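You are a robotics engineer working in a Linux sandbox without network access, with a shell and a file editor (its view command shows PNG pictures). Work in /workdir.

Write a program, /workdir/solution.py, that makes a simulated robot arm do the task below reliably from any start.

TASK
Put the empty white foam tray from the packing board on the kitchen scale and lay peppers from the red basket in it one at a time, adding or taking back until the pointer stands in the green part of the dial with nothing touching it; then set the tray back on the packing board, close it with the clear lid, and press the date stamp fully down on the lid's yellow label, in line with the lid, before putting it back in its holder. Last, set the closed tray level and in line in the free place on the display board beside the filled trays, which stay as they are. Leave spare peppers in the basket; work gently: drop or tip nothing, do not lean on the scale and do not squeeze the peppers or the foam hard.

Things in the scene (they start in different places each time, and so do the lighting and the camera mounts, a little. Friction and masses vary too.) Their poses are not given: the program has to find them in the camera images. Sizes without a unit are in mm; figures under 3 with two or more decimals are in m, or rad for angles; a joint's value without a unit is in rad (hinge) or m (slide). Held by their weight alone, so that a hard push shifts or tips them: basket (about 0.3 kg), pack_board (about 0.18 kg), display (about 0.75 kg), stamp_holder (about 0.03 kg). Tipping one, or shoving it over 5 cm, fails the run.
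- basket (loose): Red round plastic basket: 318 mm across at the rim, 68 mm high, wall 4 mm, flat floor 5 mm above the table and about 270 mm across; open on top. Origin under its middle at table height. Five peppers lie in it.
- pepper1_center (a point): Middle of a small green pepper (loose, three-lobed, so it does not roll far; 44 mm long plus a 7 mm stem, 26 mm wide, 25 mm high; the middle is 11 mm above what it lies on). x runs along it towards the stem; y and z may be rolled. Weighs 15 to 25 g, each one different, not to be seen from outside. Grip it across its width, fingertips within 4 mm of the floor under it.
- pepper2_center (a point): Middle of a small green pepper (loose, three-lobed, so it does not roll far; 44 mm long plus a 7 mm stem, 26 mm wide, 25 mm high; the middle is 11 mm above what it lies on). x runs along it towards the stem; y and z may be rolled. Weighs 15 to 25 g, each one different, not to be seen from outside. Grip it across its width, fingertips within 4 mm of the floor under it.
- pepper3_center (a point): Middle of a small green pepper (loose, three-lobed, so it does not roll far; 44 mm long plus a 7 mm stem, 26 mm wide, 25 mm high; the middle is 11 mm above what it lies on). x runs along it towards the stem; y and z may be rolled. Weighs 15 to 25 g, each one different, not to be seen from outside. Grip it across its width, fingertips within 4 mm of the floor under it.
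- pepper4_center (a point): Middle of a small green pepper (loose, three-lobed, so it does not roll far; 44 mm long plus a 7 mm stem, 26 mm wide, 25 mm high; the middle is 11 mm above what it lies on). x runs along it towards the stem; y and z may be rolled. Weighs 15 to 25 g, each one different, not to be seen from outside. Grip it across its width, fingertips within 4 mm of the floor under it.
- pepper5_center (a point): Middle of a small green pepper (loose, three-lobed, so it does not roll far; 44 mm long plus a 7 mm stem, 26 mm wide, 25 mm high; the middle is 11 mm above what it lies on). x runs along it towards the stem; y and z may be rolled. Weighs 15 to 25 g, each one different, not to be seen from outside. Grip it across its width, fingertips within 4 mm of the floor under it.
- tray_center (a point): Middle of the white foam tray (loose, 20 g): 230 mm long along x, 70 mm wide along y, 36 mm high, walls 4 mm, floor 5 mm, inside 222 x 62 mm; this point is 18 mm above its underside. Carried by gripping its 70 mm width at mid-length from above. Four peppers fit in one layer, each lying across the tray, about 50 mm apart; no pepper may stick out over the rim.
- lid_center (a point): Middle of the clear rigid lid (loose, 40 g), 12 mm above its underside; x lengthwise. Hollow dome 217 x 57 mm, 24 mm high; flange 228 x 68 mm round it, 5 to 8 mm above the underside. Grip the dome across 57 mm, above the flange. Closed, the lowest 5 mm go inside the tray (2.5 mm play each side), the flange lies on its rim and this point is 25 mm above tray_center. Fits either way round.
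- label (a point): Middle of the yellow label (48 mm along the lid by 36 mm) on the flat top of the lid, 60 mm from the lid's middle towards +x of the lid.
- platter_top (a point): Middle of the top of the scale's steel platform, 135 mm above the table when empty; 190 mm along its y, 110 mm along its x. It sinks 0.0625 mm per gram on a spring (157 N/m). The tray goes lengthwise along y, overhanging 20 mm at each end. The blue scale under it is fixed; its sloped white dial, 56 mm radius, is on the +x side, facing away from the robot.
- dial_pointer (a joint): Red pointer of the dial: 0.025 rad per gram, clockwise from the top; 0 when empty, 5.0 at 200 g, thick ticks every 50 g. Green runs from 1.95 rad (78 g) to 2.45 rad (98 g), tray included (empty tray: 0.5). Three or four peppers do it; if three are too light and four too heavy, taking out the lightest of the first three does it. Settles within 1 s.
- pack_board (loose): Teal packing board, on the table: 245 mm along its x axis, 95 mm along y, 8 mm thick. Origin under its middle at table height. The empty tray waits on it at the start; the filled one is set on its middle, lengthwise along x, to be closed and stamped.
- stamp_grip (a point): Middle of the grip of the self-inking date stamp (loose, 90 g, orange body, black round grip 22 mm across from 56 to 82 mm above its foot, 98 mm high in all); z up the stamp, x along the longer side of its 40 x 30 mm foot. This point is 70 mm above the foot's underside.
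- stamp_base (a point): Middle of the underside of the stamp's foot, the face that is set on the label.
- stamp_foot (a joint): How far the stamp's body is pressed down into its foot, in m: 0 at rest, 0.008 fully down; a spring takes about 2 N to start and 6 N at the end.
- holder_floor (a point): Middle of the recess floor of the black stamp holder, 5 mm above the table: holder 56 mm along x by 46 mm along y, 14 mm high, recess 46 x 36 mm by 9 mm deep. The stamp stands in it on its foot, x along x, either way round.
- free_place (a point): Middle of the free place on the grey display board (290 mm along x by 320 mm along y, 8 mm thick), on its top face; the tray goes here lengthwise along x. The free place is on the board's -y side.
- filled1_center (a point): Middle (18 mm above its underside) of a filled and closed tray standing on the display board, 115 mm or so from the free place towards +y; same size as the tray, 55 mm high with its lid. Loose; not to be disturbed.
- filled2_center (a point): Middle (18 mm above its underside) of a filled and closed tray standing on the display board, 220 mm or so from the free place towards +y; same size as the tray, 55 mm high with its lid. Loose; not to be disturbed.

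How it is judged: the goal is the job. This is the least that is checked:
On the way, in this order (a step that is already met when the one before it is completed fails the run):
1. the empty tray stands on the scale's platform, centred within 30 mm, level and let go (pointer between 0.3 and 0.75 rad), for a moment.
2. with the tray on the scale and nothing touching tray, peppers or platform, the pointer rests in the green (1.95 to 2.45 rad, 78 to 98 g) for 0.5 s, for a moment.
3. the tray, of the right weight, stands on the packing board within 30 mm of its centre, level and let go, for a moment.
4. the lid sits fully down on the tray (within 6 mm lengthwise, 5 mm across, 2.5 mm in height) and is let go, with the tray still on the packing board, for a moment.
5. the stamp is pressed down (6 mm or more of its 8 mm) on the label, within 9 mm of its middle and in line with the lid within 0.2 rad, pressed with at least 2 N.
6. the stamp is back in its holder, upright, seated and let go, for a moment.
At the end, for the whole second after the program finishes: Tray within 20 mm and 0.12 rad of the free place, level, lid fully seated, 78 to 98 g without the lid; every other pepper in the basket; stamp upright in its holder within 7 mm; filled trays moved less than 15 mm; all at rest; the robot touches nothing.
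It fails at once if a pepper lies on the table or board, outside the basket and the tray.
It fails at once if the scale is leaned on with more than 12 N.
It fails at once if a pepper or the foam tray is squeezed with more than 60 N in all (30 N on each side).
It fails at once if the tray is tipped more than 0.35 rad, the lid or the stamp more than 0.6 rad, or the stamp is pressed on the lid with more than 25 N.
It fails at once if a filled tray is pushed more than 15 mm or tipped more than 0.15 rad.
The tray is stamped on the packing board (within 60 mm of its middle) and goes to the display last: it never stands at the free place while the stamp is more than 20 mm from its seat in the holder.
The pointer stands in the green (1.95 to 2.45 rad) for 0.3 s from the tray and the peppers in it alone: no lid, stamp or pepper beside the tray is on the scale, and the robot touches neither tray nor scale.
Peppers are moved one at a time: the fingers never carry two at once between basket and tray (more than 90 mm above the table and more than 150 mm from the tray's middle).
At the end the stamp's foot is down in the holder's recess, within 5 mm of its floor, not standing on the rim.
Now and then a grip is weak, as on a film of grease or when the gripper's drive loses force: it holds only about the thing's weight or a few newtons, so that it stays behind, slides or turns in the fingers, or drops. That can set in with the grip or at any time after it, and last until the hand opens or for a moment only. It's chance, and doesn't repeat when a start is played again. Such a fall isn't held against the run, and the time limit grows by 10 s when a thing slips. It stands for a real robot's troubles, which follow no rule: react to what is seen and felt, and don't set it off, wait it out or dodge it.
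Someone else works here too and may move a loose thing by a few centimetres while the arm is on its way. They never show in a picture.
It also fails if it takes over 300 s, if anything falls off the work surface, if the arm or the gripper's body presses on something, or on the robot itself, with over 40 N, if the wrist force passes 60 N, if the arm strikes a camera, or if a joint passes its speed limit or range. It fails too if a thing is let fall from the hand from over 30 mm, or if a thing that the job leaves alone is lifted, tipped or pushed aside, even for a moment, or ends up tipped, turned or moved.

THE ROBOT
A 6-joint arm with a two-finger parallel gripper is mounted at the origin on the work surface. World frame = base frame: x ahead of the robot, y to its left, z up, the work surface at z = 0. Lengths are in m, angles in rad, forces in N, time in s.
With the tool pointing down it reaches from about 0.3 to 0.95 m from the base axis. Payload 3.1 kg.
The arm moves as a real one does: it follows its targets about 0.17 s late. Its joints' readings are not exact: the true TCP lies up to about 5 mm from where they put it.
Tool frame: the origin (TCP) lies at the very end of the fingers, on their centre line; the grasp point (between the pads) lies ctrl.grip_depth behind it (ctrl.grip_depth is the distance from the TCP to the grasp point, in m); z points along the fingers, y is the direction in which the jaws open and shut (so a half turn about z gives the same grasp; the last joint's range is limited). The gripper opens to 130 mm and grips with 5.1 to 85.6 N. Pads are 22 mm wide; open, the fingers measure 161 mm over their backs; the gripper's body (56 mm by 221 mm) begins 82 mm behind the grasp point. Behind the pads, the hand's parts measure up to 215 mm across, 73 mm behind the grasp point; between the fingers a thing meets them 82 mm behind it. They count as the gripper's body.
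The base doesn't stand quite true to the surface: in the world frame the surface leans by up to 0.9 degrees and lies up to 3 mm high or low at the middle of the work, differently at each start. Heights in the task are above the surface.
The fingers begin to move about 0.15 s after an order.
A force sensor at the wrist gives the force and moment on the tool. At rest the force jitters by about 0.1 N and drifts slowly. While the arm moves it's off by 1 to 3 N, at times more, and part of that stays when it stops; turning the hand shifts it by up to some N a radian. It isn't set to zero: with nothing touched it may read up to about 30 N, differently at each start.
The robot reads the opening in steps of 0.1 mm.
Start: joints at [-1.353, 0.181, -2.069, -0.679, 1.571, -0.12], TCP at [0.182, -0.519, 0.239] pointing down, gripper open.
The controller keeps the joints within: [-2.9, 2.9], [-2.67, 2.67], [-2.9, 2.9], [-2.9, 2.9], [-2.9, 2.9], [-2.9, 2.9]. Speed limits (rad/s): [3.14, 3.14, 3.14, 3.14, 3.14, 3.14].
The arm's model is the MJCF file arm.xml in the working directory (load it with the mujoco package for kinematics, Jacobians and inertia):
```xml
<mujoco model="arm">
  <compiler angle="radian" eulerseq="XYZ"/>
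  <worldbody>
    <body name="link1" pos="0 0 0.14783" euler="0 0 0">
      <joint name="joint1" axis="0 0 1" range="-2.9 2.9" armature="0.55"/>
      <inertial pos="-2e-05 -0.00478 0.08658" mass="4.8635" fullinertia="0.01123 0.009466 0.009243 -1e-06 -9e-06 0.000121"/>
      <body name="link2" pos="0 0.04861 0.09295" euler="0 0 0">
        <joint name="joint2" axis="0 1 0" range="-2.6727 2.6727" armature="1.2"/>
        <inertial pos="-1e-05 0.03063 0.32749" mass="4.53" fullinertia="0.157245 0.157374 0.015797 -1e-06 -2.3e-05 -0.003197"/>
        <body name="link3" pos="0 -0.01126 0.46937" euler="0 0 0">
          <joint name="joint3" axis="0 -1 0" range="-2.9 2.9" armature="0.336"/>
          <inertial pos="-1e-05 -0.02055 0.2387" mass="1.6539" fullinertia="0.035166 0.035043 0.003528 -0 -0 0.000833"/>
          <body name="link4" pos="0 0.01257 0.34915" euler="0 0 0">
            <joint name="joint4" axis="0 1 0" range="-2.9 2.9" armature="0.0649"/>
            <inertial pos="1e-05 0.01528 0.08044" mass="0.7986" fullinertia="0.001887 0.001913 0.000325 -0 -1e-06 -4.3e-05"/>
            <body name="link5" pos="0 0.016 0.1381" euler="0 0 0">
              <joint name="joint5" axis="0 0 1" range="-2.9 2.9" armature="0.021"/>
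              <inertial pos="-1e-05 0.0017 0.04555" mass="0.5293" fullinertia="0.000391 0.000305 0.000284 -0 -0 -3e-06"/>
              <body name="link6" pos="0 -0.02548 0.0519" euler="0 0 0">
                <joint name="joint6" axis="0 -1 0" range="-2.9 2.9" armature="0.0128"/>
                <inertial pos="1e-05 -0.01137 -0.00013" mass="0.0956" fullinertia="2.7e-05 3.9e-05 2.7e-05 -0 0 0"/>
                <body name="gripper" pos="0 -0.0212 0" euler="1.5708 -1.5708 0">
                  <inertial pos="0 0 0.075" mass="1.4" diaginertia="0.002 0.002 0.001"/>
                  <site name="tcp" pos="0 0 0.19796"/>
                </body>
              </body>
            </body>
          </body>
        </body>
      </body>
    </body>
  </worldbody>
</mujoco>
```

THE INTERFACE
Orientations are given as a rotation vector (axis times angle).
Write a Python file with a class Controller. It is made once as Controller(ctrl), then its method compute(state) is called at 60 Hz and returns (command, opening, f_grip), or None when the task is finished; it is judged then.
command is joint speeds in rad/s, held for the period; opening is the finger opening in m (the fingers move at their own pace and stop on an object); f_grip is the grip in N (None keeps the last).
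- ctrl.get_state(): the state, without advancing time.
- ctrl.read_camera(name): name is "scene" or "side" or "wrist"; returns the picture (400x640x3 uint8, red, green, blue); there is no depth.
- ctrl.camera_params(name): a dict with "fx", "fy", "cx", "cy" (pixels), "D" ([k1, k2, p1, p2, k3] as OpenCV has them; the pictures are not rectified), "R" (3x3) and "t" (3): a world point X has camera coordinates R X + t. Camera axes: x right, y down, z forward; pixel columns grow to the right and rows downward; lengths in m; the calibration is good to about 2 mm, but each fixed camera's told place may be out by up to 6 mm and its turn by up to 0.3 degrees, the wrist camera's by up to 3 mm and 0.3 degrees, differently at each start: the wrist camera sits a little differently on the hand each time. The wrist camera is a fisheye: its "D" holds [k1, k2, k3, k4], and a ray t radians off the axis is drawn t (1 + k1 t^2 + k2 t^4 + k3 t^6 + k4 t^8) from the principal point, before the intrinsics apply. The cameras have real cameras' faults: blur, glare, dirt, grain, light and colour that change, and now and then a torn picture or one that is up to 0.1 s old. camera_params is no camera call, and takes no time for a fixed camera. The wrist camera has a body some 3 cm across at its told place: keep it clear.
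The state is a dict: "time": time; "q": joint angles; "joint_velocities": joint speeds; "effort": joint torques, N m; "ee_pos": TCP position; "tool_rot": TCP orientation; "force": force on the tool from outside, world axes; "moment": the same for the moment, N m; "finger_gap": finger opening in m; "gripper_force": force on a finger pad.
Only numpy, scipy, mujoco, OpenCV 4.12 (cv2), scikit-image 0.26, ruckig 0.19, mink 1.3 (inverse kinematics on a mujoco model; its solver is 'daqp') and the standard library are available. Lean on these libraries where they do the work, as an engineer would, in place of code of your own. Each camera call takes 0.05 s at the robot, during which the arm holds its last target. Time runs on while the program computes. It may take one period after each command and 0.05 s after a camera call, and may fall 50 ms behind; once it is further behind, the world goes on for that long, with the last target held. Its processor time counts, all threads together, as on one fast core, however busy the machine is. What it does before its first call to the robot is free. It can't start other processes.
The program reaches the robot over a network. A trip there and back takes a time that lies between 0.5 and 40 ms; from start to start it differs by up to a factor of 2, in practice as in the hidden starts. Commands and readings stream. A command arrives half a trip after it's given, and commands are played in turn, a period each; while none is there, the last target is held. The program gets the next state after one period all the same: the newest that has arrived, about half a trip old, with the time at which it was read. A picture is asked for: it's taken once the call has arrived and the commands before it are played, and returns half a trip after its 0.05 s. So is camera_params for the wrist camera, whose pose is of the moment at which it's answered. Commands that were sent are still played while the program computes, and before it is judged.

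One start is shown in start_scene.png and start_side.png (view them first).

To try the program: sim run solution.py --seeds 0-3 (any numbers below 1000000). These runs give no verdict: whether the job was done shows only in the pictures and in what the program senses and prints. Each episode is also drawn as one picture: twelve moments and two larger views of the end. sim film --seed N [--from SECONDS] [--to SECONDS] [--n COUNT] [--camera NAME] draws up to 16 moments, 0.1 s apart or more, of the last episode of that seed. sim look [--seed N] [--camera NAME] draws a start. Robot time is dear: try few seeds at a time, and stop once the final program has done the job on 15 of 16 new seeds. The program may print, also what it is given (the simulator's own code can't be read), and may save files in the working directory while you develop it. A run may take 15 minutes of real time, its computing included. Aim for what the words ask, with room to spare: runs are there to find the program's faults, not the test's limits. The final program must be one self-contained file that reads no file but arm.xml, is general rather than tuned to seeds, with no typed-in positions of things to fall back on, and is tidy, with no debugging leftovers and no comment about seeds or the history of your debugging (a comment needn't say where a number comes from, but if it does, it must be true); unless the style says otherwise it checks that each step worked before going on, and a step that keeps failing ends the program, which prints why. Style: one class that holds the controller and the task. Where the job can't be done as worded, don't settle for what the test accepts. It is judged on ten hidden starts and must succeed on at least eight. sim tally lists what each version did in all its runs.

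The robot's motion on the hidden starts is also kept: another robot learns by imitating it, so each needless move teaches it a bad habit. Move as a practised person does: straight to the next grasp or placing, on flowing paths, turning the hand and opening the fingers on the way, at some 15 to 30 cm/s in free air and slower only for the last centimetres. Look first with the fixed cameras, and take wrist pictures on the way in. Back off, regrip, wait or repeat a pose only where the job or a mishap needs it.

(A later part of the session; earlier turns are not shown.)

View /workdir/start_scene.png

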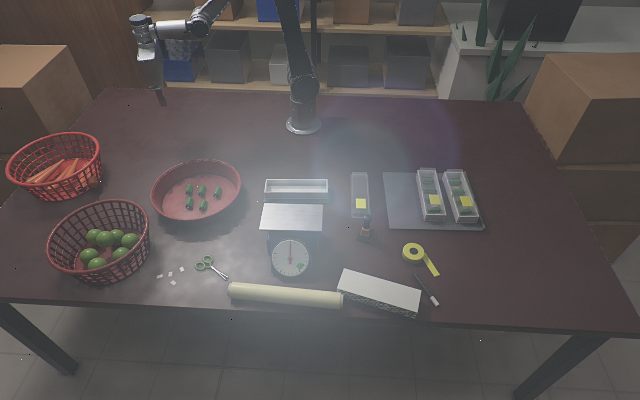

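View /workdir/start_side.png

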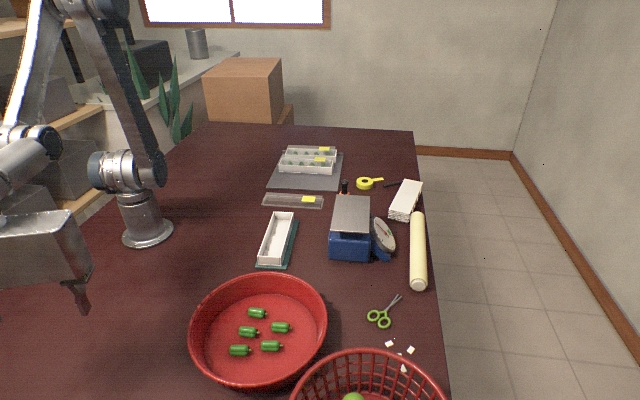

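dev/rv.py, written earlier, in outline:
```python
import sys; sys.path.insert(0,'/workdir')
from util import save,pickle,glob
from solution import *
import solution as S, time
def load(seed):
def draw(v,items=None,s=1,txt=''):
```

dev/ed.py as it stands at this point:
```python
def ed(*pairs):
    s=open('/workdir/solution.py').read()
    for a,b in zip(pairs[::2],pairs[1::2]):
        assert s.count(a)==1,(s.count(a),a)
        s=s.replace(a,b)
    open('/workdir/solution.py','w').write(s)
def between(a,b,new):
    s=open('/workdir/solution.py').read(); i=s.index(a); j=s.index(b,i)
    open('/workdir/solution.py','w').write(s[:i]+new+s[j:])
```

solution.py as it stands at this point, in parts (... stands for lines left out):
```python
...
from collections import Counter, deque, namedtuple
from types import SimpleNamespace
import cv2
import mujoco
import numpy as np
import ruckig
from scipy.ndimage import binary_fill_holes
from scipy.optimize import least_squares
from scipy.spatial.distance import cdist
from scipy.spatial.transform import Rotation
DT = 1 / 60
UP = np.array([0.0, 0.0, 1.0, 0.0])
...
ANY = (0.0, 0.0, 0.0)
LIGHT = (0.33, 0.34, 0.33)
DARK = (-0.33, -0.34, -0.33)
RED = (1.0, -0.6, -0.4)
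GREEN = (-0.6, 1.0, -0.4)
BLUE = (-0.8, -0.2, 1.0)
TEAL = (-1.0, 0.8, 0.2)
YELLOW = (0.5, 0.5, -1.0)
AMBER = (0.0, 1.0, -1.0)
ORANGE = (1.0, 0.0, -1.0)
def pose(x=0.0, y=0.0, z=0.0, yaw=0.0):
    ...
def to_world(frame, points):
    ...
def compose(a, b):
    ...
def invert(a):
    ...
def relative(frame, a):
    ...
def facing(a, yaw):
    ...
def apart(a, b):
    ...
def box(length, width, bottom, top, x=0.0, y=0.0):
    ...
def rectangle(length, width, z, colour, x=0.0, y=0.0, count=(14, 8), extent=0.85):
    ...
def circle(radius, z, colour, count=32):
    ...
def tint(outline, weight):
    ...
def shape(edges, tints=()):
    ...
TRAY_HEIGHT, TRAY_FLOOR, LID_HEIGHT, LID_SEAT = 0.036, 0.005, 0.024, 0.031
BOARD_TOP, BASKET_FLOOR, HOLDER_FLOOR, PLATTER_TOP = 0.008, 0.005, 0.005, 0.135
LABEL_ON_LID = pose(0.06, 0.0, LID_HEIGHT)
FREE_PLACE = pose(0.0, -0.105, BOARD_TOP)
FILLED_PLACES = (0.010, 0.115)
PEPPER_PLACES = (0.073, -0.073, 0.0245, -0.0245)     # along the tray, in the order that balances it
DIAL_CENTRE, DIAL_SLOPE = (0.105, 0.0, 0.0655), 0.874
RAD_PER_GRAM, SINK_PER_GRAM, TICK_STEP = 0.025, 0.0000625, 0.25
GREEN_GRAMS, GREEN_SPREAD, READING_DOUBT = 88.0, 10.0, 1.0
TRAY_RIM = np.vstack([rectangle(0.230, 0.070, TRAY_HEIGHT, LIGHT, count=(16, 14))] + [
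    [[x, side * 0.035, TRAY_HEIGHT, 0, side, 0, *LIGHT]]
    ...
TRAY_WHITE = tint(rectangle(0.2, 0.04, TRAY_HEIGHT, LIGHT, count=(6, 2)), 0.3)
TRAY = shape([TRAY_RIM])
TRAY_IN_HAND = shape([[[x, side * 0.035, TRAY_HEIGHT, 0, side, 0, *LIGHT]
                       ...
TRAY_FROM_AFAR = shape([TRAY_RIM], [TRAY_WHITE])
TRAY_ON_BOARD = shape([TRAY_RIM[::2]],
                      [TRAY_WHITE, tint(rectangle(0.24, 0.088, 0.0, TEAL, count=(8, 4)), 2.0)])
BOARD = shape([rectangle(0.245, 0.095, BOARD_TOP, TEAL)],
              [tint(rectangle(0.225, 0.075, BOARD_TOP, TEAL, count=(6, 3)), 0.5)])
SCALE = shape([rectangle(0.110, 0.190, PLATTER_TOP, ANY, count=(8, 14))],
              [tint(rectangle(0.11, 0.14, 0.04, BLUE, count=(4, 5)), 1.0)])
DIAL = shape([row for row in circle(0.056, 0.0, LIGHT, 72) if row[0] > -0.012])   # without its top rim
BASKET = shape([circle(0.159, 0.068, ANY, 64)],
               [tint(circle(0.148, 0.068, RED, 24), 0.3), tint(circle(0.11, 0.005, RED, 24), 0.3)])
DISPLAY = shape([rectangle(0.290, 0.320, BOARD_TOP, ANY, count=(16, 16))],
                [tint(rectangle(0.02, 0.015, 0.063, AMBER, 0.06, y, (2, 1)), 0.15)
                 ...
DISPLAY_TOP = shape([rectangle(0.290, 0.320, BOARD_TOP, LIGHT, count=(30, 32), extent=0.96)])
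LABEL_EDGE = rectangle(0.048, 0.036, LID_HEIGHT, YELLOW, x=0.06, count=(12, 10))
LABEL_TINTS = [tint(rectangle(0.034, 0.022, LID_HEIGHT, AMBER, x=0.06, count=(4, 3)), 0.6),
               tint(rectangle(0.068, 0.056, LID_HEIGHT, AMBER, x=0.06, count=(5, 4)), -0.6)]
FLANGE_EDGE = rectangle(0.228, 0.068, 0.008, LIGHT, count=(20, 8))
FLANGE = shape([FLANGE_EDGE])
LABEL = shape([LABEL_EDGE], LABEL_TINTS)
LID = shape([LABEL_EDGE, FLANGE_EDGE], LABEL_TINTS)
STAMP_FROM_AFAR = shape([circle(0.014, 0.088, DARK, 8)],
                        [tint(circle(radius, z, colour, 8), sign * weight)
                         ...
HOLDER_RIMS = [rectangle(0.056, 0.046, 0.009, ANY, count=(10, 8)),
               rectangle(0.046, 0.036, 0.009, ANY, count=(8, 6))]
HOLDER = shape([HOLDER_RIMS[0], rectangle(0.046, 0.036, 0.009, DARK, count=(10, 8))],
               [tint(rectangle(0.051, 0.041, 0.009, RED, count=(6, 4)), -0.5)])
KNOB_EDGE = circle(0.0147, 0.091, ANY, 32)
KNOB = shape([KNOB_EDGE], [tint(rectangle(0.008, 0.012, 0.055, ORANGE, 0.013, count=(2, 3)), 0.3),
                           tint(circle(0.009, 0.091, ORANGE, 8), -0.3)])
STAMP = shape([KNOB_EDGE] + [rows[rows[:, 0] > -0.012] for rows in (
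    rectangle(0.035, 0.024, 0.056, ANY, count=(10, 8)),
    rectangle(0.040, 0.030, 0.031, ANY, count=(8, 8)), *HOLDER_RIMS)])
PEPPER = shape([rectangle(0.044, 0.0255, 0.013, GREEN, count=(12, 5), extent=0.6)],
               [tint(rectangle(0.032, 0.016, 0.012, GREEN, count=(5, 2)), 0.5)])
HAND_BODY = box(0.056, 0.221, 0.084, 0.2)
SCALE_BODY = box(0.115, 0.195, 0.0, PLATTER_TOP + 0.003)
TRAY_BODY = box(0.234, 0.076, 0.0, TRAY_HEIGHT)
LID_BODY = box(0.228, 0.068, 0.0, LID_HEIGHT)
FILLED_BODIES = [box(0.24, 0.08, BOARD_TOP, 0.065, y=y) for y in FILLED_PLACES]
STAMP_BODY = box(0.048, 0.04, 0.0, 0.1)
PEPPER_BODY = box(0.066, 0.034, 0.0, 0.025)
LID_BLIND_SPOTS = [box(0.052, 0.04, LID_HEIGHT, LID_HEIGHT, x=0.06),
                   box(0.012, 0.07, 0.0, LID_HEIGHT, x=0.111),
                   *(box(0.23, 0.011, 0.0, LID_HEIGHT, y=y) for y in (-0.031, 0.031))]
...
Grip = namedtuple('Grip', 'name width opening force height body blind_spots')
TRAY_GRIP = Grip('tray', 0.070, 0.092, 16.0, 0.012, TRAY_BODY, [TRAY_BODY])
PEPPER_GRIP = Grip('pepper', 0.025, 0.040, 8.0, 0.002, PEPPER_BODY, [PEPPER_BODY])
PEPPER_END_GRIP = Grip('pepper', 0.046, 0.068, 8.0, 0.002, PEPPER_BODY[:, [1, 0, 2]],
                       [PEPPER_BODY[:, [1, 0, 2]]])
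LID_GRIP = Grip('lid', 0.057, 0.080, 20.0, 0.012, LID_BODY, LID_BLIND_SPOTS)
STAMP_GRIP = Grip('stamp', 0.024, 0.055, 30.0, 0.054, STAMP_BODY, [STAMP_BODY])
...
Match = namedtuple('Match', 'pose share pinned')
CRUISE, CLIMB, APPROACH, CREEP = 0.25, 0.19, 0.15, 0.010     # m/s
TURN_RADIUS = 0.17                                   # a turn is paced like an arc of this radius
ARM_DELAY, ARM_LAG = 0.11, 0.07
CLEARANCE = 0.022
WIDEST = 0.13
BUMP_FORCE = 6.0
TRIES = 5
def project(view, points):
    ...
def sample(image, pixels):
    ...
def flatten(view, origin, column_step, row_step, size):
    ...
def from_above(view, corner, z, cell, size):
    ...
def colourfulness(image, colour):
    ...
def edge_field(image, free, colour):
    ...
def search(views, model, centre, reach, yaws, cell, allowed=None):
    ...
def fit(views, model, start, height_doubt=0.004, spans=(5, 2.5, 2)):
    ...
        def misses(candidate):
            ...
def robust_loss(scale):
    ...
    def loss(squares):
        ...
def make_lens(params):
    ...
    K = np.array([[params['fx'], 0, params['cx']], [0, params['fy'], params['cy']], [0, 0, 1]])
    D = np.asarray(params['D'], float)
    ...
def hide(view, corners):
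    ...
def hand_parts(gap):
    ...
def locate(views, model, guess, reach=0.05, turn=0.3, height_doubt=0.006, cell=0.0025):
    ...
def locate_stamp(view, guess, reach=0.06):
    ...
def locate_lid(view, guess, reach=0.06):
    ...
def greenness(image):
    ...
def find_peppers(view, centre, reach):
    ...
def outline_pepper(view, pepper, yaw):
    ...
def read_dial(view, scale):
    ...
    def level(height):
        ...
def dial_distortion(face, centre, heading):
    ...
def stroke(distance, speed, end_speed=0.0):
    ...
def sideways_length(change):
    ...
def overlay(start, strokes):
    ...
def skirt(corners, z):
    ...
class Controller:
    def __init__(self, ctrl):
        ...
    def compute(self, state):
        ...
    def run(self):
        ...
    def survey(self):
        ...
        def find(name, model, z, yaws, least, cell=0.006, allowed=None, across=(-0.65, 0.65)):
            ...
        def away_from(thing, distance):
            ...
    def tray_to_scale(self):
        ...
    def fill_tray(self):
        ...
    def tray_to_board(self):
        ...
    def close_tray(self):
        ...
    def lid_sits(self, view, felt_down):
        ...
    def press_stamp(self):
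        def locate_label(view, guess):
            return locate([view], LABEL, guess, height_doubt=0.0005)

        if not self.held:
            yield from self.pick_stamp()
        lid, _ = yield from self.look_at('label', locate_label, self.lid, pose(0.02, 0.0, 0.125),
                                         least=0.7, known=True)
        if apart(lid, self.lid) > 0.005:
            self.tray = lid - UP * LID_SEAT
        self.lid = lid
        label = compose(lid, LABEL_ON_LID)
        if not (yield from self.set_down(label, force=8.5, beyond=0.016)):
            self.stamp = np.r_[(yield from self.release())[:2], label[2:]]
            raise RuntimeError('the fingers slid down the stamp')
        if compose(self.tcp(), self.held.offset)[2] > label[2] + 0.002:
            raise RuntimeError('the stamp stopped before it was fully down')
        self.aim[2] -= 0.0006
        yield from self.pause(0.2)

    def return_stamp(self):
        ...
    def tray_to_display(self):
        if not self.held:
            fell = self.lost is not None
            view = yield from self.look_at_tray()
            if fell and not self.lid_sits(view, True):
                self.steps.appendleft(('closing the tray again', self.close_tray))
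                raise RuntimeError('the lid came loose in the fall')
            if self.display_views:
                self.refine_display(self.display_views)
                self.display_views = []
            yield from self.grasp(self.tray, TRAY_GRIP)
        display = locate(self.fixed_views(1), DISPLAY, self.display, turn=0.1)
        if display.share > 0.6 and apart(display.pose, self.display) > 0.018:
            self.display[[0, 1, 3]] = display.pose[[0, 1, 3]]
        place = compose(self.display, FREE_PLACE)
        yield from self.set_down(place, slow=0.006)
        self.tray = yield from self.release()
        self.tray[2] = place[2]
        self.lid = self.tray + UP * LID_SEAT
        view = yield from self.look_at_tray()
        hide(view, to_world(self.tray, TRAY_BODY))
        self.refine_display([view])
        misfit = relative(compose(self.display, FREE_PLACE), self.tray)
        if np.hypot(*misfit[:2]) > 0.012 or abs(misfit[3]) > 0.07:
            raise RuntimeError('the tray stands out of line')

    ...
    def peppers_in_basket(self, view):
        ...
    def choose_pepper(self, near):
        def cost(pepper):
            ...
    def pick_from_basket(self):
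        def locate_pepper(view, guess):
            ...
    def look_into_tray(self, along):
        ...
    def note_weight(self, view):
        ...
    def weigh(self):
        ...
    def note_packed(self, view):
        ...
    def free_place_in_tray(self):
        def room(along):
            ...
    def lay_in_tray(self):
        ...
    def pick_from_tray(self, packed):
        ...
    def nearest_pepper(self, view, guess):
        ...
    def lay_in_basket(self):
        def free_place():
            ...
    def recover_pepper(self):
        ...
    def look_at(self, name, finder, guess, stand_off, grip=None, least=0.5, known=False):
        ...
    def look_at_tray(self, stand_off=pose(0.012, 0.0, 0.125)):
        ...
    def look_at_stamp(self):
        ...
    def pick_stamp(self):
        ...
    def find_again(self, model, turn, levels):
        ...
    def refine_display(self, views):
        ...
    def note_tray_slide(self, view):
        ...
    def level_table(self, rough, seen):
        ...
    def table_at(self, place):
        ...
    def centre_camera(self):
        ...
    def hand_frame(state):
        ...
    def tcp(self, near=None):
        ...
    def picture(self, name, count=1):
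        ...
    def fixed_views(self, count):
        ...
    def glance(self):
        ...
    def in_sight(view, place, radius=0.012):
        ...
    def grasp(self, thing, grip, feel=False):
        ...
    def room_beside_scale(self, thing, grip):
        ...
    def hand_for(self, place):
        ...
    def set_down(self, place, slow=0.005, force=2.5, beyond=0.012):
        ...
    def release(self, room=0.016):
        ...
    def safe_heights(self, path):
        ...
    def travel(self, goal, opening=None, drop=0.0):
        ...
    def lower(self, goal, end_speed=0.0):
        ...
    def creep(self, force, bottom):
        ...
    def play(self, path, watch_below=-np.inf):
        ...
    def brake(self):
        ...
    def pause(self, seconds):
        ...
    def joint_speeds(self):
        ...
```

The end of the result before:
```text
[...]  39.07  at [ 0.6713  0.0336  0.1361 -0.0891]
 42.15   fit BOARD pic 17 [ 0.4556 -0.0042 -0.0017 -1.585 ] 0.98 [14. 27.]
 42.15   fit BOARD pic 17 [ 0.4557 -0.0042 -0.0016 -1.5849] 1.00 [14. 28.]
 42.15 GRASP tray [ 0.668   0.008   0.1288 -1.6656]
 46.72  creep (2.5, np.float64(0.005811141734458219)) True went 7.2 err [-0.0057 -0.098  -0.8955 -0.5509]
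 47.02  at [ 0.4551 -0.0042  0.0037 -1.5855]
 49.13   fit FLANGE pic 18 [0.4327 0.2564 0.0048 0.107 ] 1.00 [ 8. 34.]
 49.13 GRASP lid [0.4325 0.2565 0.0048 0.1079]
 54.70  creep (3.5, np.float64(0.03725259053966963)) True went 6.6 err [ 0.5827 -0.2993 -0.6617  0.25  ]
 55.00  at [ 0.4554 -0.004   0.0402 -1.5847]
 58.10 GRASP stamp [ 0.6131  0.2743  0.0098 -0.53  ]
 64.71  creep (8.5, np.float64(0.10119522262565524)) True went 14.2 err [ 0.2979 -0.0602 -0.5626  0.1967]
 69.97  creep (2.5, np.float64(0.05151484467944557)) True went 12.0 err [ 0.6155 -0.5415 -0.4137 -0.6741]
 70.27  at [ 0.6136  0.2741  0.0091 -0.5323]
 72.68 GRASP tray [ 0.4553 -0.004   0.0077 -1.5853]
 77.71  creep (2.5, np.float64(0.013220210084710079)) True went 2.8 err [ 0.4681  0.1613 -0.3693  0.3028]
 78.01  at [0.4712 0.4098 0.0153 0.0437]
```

```bash
cd /workdir/dev; cat > t20.py <<'E'
from rv import *
import re
for s in (12,19,13,14,15,16,17,18):
    pics,log=load(s)
    ev=open(f'../data/e{s}.txt').read()
    t=float(re.search(r'([\d.]+)\s+creep \(8.5',ev).group(1))
    L=[l for l in log if t-1.6<l['time']<t+.5]
    f0=L[0]['force'][2]; z1=min(l['ee_pos'][2] for l in L)
    print(s,' '.join('%.1f:%.1f'%((l['ee_pos'][2]-z1)*1e3,l['force'][2]-f0) for l in L[::5]))
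    for ln in ev.splitlines():
        if 'fit KNOB' in ln or 'fit STAMP' in ln or 'fit DISPLAY' in ln or 'fit LID pic 1 ' in ln or 'TRAY_ON_BOARD pic' in ln or 'search STAMP ' in ln: print('   ',ln)
E
python t20.py
```

```text
12 51.0:0.0 50.9:0.8 50.6:1.0 47.5:2.4 40.2:1.9 30.8:1.1 21.7:0.4 15.0:-0.3 11.4:0.5 9.5:0.4 8.4:3.1 7.6:3.9 6.5:4.1 5.5:4.5 4.5:5.0 3.5:5.3 2.5:5.8 1.6:6.4 0.5:6.4 0.1:13.6 0.1:17.5 0.0:17.5 0.0:17.4 0.0:17.2 0.2:10.3 1.4:4.3
      0.03   fit DISPLAY pic 1 [ 0.4711  0.5128 -0.0044  0.0548] 0.67 [34. 52.]
      0.03   fit TRAY_ON_BOARD pic 1 [0.452  0.035  0.0071 1.414 ] 0.72 [27. 25.]
      0.03   fit LID pic 1 [ 0.6351  0.2816 -0.0011 -0.0808] 0.88 [33. 72.]
     70.06   fit KNOB pic 26 [0.441  0.255  0.0126 0.0069] 0.84 [15. 12.]
     70.06   search STAMP [0.441  0.255  0.0096 0.    ] -> [0.4422 0.255  0.0096 0.0819] 0.59
     70.06   search STAMP [0.441  0.255  0.0126 0.    ] -> [0.4422 0.255  0.0126 0.0819] 0.60
     70.06   search STAMP [0.441  0.255  0.0156 0.    ] -> [0.4434 0.255  0.0156 0.0819] 0.59
     70.06   fit STAMP pic 26 [0.4426 0.2547 0.0127 0.1286] 0.66 [30. 48.]
     83.15   fit DISPLAY_TOP pic 29 [0.466  0.5162 0.0076 0.0602] 0.96 [34. 19.]
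     84.68   fit DISPLAY pic 31 [ 0.4719  0.5127 -0.0037  0.0571] 0.66 [36. 48.]
     84.68   fit DISPLAY pic 31 [ 0.473   0.5124 -0.0026  0.057 ] 0.66 [38. 47.]
     90.41   fit DISPLAY_TOP pic 32 [0.4642 0.5184 0.0076 0.0567] 0.95 [30. 23.]
19 52.5:0.0 52.2:0.2 49.8:-0.0 46.0:1.3 37.7:-0.0 28.1:-0.1 19.6:-0.4 14.2:-0.2 11.3:-0.3 9.8:-0.1 8.6:0.0 8.0:3.0 7.0:2.9 5.8:3.2 4.7:4.0 3.7:4.1 2.7:5.1 1.7:5.3 0.8:5.3 0.1:9.4 0.0:13.7 0.1:13.9 0.0:13.7 0.0:13.8 0.2:7.2
      0.03   fit DISPLAY pic 1 [ 0.4333  0.5051 -0.0036 -0.0428] 0.67 [28. 56.]
      0.03   fit TRAY_ON_BOARD pic 1 [ 0.4493 -0.0024  0.0121 -1.4212] 0.81 [14. 44.]
      0.03   fit LID pic 1 [0.6215 0.2705 0.0086 0.0832] 0.86 [43. 65.]
     67.45   fit KNOB pic 25 [0.4486 0.2532 0.0114 0.0008] 0.91 [14. 15.]
     67.45   search STAMP [0.4486 0.2532 0.0084 0.    ] -> [ 0.451   0.2544  0.0084 -0.503 ] 0.45
     67.45   search STAMP [0.4486 0.2532 0.0114 0.    ] -> [ 0.451   0.2544  0.0114 -0.503 ] 0.45
     67.45   search STAMP [0.4486 0.2532 0.0144 0.    ] -> [ 0.451   0.2532  0.0144 -0.503 ] 0.44
     67.45   fit STAMP pic 25 [ 0.4507  0.2546  0.0106 -0.5285] 0.63 [32. 42.]
     80.75   fit DISPLAY_TOP pic 28 [ 0.4336  0.5072  0.0059 -0.0371] 0.85 [28. 16.]
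     82.28   fit DISPLAY pic 30 [ 0.437   0.5029  0.0122 -0.0352] 0.62 [47. 32.]
     82.28   fit DISPLAY pic 30 [ 0.4369  0.5029  0.0121 -0.0342] 0.60 [46. 31.]
     88.14   fit DISPLAY_TOP pic 31 [ 0.4334  0.5086  0.0063 -0.0398] 0.98 [32. 23.]
13 48.5:0.0 40.0:0.4 30.3:-1.8 21.9:-1.8 16.5:-1.2 13.7:-0.5 12.1:-0.3 10.9:-0.7 9.8:-1.0 8.8:-1.1 8.2:1.8 7.3:2.2 6.3:2.3 5.4:3.2 4.4:3.7 3.5:4.3 2.6:4.1 1.7:4.8 0.8:5.4 0.2:8.7 0.1:13.3 0.1:13.4 0.0:13.5 0.0:13.5 0.2:7.5 1.4:4.0
      0.03   fit DISPLAY pic 1 [0.4541 0.5235 0.0044 0.0352] 0.62 [33. 46.]
      0.03   fit TRAY_ON_BOARD pic 1 [0.4431 0.0247 0.008  1.5008] 0.89 [28. 36.]
      0.03   fit LID pic 1 [0.6212 0.2549 0.0001 0.0534] 0.83 [31. 70.]
     50.22   fit KNOB pic 17 [ 0.4544  0.2648  0.0109 -0.0372] 0.78 [14. 11.]
     50.22   search STAMP [0.4544 0.2648 0.0079 0.    ] -> [0.4544 0.2648 0.0079 0.3368] 0.48
     50.22   search STAMP [0.4544 0.2648 0.0109 0.    ] -> [0.4556 0.2648 0.0109 0.3368] 0.49
     50.22   search STAMP [0.4544 0.2648 0.0139 0.    ] -> [0.4556 0.2648 0.0139 0.3368] 0.51
     50.22   fit STAMP pic 17 [0.4556 0.2647 0.0133 0.3149] 0.59 [38. 32.]
     63.89   fit DISPLAY_TOP pic 20 [0.4557 0.5255 0.0059 0.0584] 0.92 [15. 20.]
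     65.40   fit DISPLAY pic 22 [0.4562 0.523  0.0019 0.048 ] 0.64 [49. 33.]
     65.40   fit DISPLAY pic 22 [0.4568 0.5231 0.0022 0.0478] 0.63 [48. 33.]
     70.66   fit DISPLAY_TOP pic 23 [0.4564 0.525  0.0059 0.0567] 0.91 [29. 23.]
14 30.1:0.0 22.2:0.4 17.4:1.2 14.9:1.8 13.5:1.6 12.3:1.5 11.3:1.7 10.2:1.6 9.3:2.0 8.4:3.9 7.8:4.5 6.9:4.6 6.1:5.0 5.2:5.3 4.3:6.0 3.4:6.3 2.6:6.8 1.7:7.3 0.9:7.5 0.2:11.2 0.0:16.9 0.0:15.8 0.0:15.9 0.0:15.9 0.1:10.6 1.0:6.6
      0.03   fit DISPLAY pic 1 [ 0.4596  0.5205 -0.0093  0.04  ] 0.77 [55. 43.]
      0.03   fit TRAY_ON_BOARD pic 1 [ 0.446   0.0385  0.0017 -1.4035] 0.96 [25. 44.]
      0.03   fit LID pic 1 [ 0.4416  0.2439 -0.0084 -0.0813] 0.78 [65. 90.]
     66.46   fit KNOB pic 25 [0.6283 0.2775 0.0075 0.0729] 0.62 [12.  8.]
     66.46   search STAMP [0.6283 0.2775 0.0045 0.    ] -> [0.6319 0.2775 0.0045 0.2091] 0.51
     66.46   search STAMP [0.6283 0.2775 0.0075 0.    ] -> [0.6319 0.2775 0.0075 0.2091] 0.51
     66.46   search STAMP [0.6283 0.2775 0.0105 0.    ] -> [0.6319 0.2775 0.0105 0.2091] 0.49
     66.46   fit STAMP pic 25 [0.6323 0.2777 0.0047 0.2034] 0.62 [26. 47.]
     80.17   fit DISPLAY_TOP pic 29 [0.4621 0.5198 0.0025 0.0528] 0.81 [20. 19.]
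     81.68   fit DISPLAY pic 31 [ 0.4606  0.5207 -0.0067  0.0403] 0.56 [43. 29.]
     81.68   fit DISPLAY pic 31 [ 0.4606  0.5207 -0.0067  0.0401] 0.57 [43. 30.]
     86.66   fit DISPLAY_TOP pic 32 [0.462  0.521  0.0026 0.0503] 0.98 [32. 23.]
15 21.2:0.0 17.5:0.4 15.6:0.9 14.2:0.7 13.1:1.0 12.0:1.1 11.0:0.9 10.0:0.8 9.1:1.3 8.4:3.4 7.7:4.1 6.8:4.5 6.0:4.8 5.1:4.9 4.1:5.5 3.3:6.6 2.4:6.4 1.6:6.3 0.7:6.9 0.1:10.2 0.0:13.5 0.0:13.6 0.0:13.6 0.0:13.6 0.2:8.0 1.6:6.2
      0.03   fit DISPLAY pic 1 [ 0.4682  0.5135 -0.0022  0.037 ] 0.80 [57. 46.]
      0.03   fit TRAY_ON_BOARD pic 1 [ 0.4558 -0.0069  0.002   1.4489] 0.90 [22. 43.]
      0.03   fit LID pic 1 [ 0.4305  0.2567 -0.0053  0.094 ] 0.91 [ 64. 117.]
     58.10   fit KNOB pic 21 [ 0.6131  0.2743  0.0098 -0.0195] 0.81 [14. 13.]
     58.10   search STAMP [0.6131 0.2743 0.0068 0.    ] -> [ 0.6131  0.2743  0.0068 -0.4824] 0.45
     58.10   search STAMP [0.6131 0.2743 0.0098 0.    ] -> [ 0.6131  0.2743  0.0098 -0.4824] 0.46
     58.10   search STAMP [0.6131 0.2743 0.0128 0.    ] -> [ 0.6143  0.2743  0.0128 -0.5424] 0.44
     58.10   fit STAMP pic 21 [ 0.6129  0.2748  0.0085 -0.53  ] 0.55 [29. 36.]
     72.68   fit DISPLAY_TOP pic 25 [0.4663 0.5145 0.0048 0.0439] 0.98 [21. 21.]
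     74.22   fit DISPLAY pic 27 [ 0.4685  0.5135 -0.0012  0.0349] 0.70 [50. 39.]
     74.22   fit DISPLAY pic 27 [ 0.4686  0.5135 -0.0012  0.035 ] 0.69 [49. 39.]
     79.19   fit DISPLAY_TOP pic 28 [0.4676 0.5153 0.0048 0.0409] 0.96 [32. 23.]
16 38.6:0.0 29.0:-1.5 21.1:-1.3 16.4:-0.5 13.9:0.1 12.4:0.0 11.2:0.5 10.2:0.3 9.1:0.5 8.3:2.9 7.7:3.2 6.8:3.5 5.9:4.3 5.0:4.3 4.2:4.7 3.2:5.1 2.4:5.1 1.6:5.5 0.7:6.1 0.2:9.7 0.0:13.1 0.0:13.2 0.0:13.3 0.0:13.4 0.2:8.4
      0.03   fit DISPLAY pic 1 [ 0.446   0.5111 -0.0091  0.0268] 0.88 [56. 57.]
      0.03   fit TRAY_ON_BOARD pic 1 [ 0.4357  0.0271  0.0028 -1.4201] 1.00 [28. 44.]
      0.03   fit LID pic 1 [ 0.4514  0.2682 -0.0068 -0.1108] 0.77 [55. 99.]
     59.40   fit KNOB pic 23 [ 0.6255  0.276   0.0126 -0.0057] 0.97 [16. 15.]
     59.40   search STAMP [0.6255 0.276  0.0096 0.    ] -> [ 0.6255  0.276   0.0096 -0.5513] 0.50
     59.40   search STAMP [0.6255 0.276  0.0126 0.    ] -> [ 0.6267  0.276   0.0126 -0.5513] 0.51
     59.40   search STAMP [0.6255 0.276  0.0156 0.    ] -> [ 0.6267  0.276   0.0156 -0.5513] 0.52
     59.40   fit STAMP pic 23 [ 0.6269  0.2757  0.0149 -0.5697] 0.71 [37. 47.]
     73.59   fit DISPLAY_TOP pic 26 [0.445  0.5076 0.0069 0.0392] 0.84 [31. 15.]
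     75.11   fit DISPLAY pic 28 [ 0.4475  0.5114 -0.0081  0.0226] 0.76 [50. 47.]
     75.11   fit DISPLAY pic 28 [ 0.4475  0.5114 -0.0081  0.0223] 0.77 [52. 47.]
     80.05   fit DISPLAY_TOP pic 29 [0.4451 0.5082 0.0076 0.0436] 0.98 [32. 23.]
17 25.0:0.0 19.0:-0.1 15.9:-0.3 14.3:0.2 13.0:-0.1 12.0:0.5 11.0:0.7 10.0:0.4 9.1:0.6 8.4:2.4 7.7:3.0 6.9:3.0 6.0:3.6 5.1:4.2 4.2:4.7 3.4:5.4 2.5:5.3 1.7:5.8 0.8:6.5 0.2:9.3 0.0:11.6 0.0:11.7 0.0:11.7 0.1:11.5 0.2:6.4 1.9:4.2
      0.03   fit DISPLAY pic 1 [0.4453 0.5154 0.0014 0.0353] 0.91 [53. 63.]
      0.03   fit TRAY_ON_BOARD pic 1 [0.4429 0.0412 0.0047 1.4649] 0.65 [20. 27.]
      0.03   fit LID pic 1 [ 0.4394  0.2529 -0.0012  0.0159] 0.71 [ 30. 107.]
     53.21   fit KNOB pic 18 [0.6139 0.2827 0.013  0.0219] 0.81 [15. 11.]
     53.21   search STAMP [0.6139 0.2827 0.01   0.    ] -> [ 0.6163  0.2839  0.01   -0.1738] 0.42
     53.21   search STAMP [0.6139 0.2827 0.013  0.    ] -> [ 0.6151  0.2827  0.013  -0.1738] 0.44
     53.21   search STAMP [0.6139 0.2827 0.016  0.    ] -> [ 0.6163  0.2827  0.016  -0.1738] 0.46
     53.21   fit STAMP pic 18 [ 0.6161  0.283   0.017  -0.1736] 0.46 [26. 28.]
     66.93   fit DISPLAY_TOP pic 21 [0.4473 0.5193 0.008  0.0311] 1.00 [22. 21.]
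     68.44   fit DISPLAY pic 23 [0.4489 0.5147 0.0035 0.0363] 0.62 [31. 49.]
     68.44   fit DISPLAY pic 23 [0.4491 0.5147 0.0036 0.0366] 0.63 [31. 50.]
     73.29   fit DISPLAY_TOP pic 24 [0.4483 0.5189 0.008  0.0302] 0.96 [32. 23.]
18 16.9:0.0 15.6:0.1 14.5:0.3 13.5:-0.2 12.5:-0.1 11.6:-0.1 10.6:0.5 9.8:-0.0 8.9:0.3 8.4:3.2 7.6:3.3 6.8:3.6 5.9:3.8 5.1:4.5 4.2:4.9 3.3:4.9 2.5:5.7 1.6:6.1 0.7:6.5 0.2:9.8 0.1:13.1 0.0:13.1 0.1:13.1 0.0:12.9 0.2:6.9 1.8:4.2
      0.03   fit DISPLAY pic 1 [ 0.4391  0.5102  0.0034 -0.0386] 0.72 [38. 54.]
      0.03   fit TRAY_ON_BOARD pic 1 [ 0.4449  0.0407  0.0045 -1.5592] 0.58 [19. 23.]
      0.03   fit LID pic 1 [ 0.4245  0.273   0.0004 -0.1182] 0.66 [37. 95.]
     50.28   fit KNOB pic 18 [0.6122 0.267  0.0111 0.013 ] 1.00 [16. 16.]
     50.28   search STAMP [0.6122 0.267  0.0081 0.    ] -> [0.6134 0.267  0.0081 0.2174] 0.48
     50.28   search STAMP [0.6122 0.267  0.0111 0.    ] -> [0.6122 0.267  0.0111 0.2174] 0.48
     50.28   search STAMP [0.6122 0.267  0.0141 0.    ] -> [0.6134 0.267  0.0141 0.2174] 0.49
     50.28   fit STAMP pic 18 [0.6134 0.2669 0.0124 0.2477] 0.67 [22. 57.]
     64.13   fit DISPLAY_TOP pic 21 [ 0.4376  0.5072  0.0066 -0.0347] 0.93 [38. 19.]
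     65.68   fit DISPLAY pic 23 [ 0.4506  0.5094  0.0053 -0.0399] 0.61 [28. 50.]
     65.68   fit DISPLAY pic 23 [ 0.4515  0.5092  0.0057 -0.0405] 0.60 [28. 49.]
     70.70   fit DISPLAY_TOP pic 24 [ 0.4384  0.5085  0.0061 -0.0392] 0.95 [32. 22.]
```

```bash
cd /workdir/dev; cat > e30.py <<'E'
from ed import *
ed("self.set_down(label, force=8.5, beyond=0.016)","self.set_down(label, slow=0.009, force=8.5, beyond=0.016)")
ed("self.set_down(place, slow=0.006)","self.set_down(place, slow=0.008)")
E
python e30.py; cd ..; awk 'length>104{print FILENAME":"FNR": "length}' solution.py; python - <<'E'
import ast,re
src=open('solution.py').read(); t=ast.parse(src)
names=set()
for n in ast.walk(t):
    if isinstance(n,ast.FunctionDef): names.add(n.name)
    if isinstance(n,ast.Name) and isinstance(n.ctx,ast.Store): names.add(n.id)
    if isinstance(n,ast.Attribute) and isinstance(n.ctx,ast.Store): names.add(n.attr)
    if isinstance(n,ast.alias): names.add(n.asname or n.name)
print([n for n in names if len(re.findall(r'\b'+n+r'\b',src))<2])
E
ls pics | grep film | tail -12
```

```text
solution.py:608: 107
solution.py:706: 112
solution.py:759: 109
solution.py:838: 109
solution.py:928: 110
solution.py:1250: 112
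solution.py:1310: 110
['current_position', '__init__', 'target_position', 'max_velocity', 'max_jerk', 'compute', 'max_acceleration', 'target_velocity']
film_27_7.png
film_27_8.png
film_27_9.png
film_28_11.png
film_36_12.png
film_36_13.png
film_36_14.png
film_36_15.png
film_36_16.png
film_36_17.png
film_36_18.png
film_36_19.png
```

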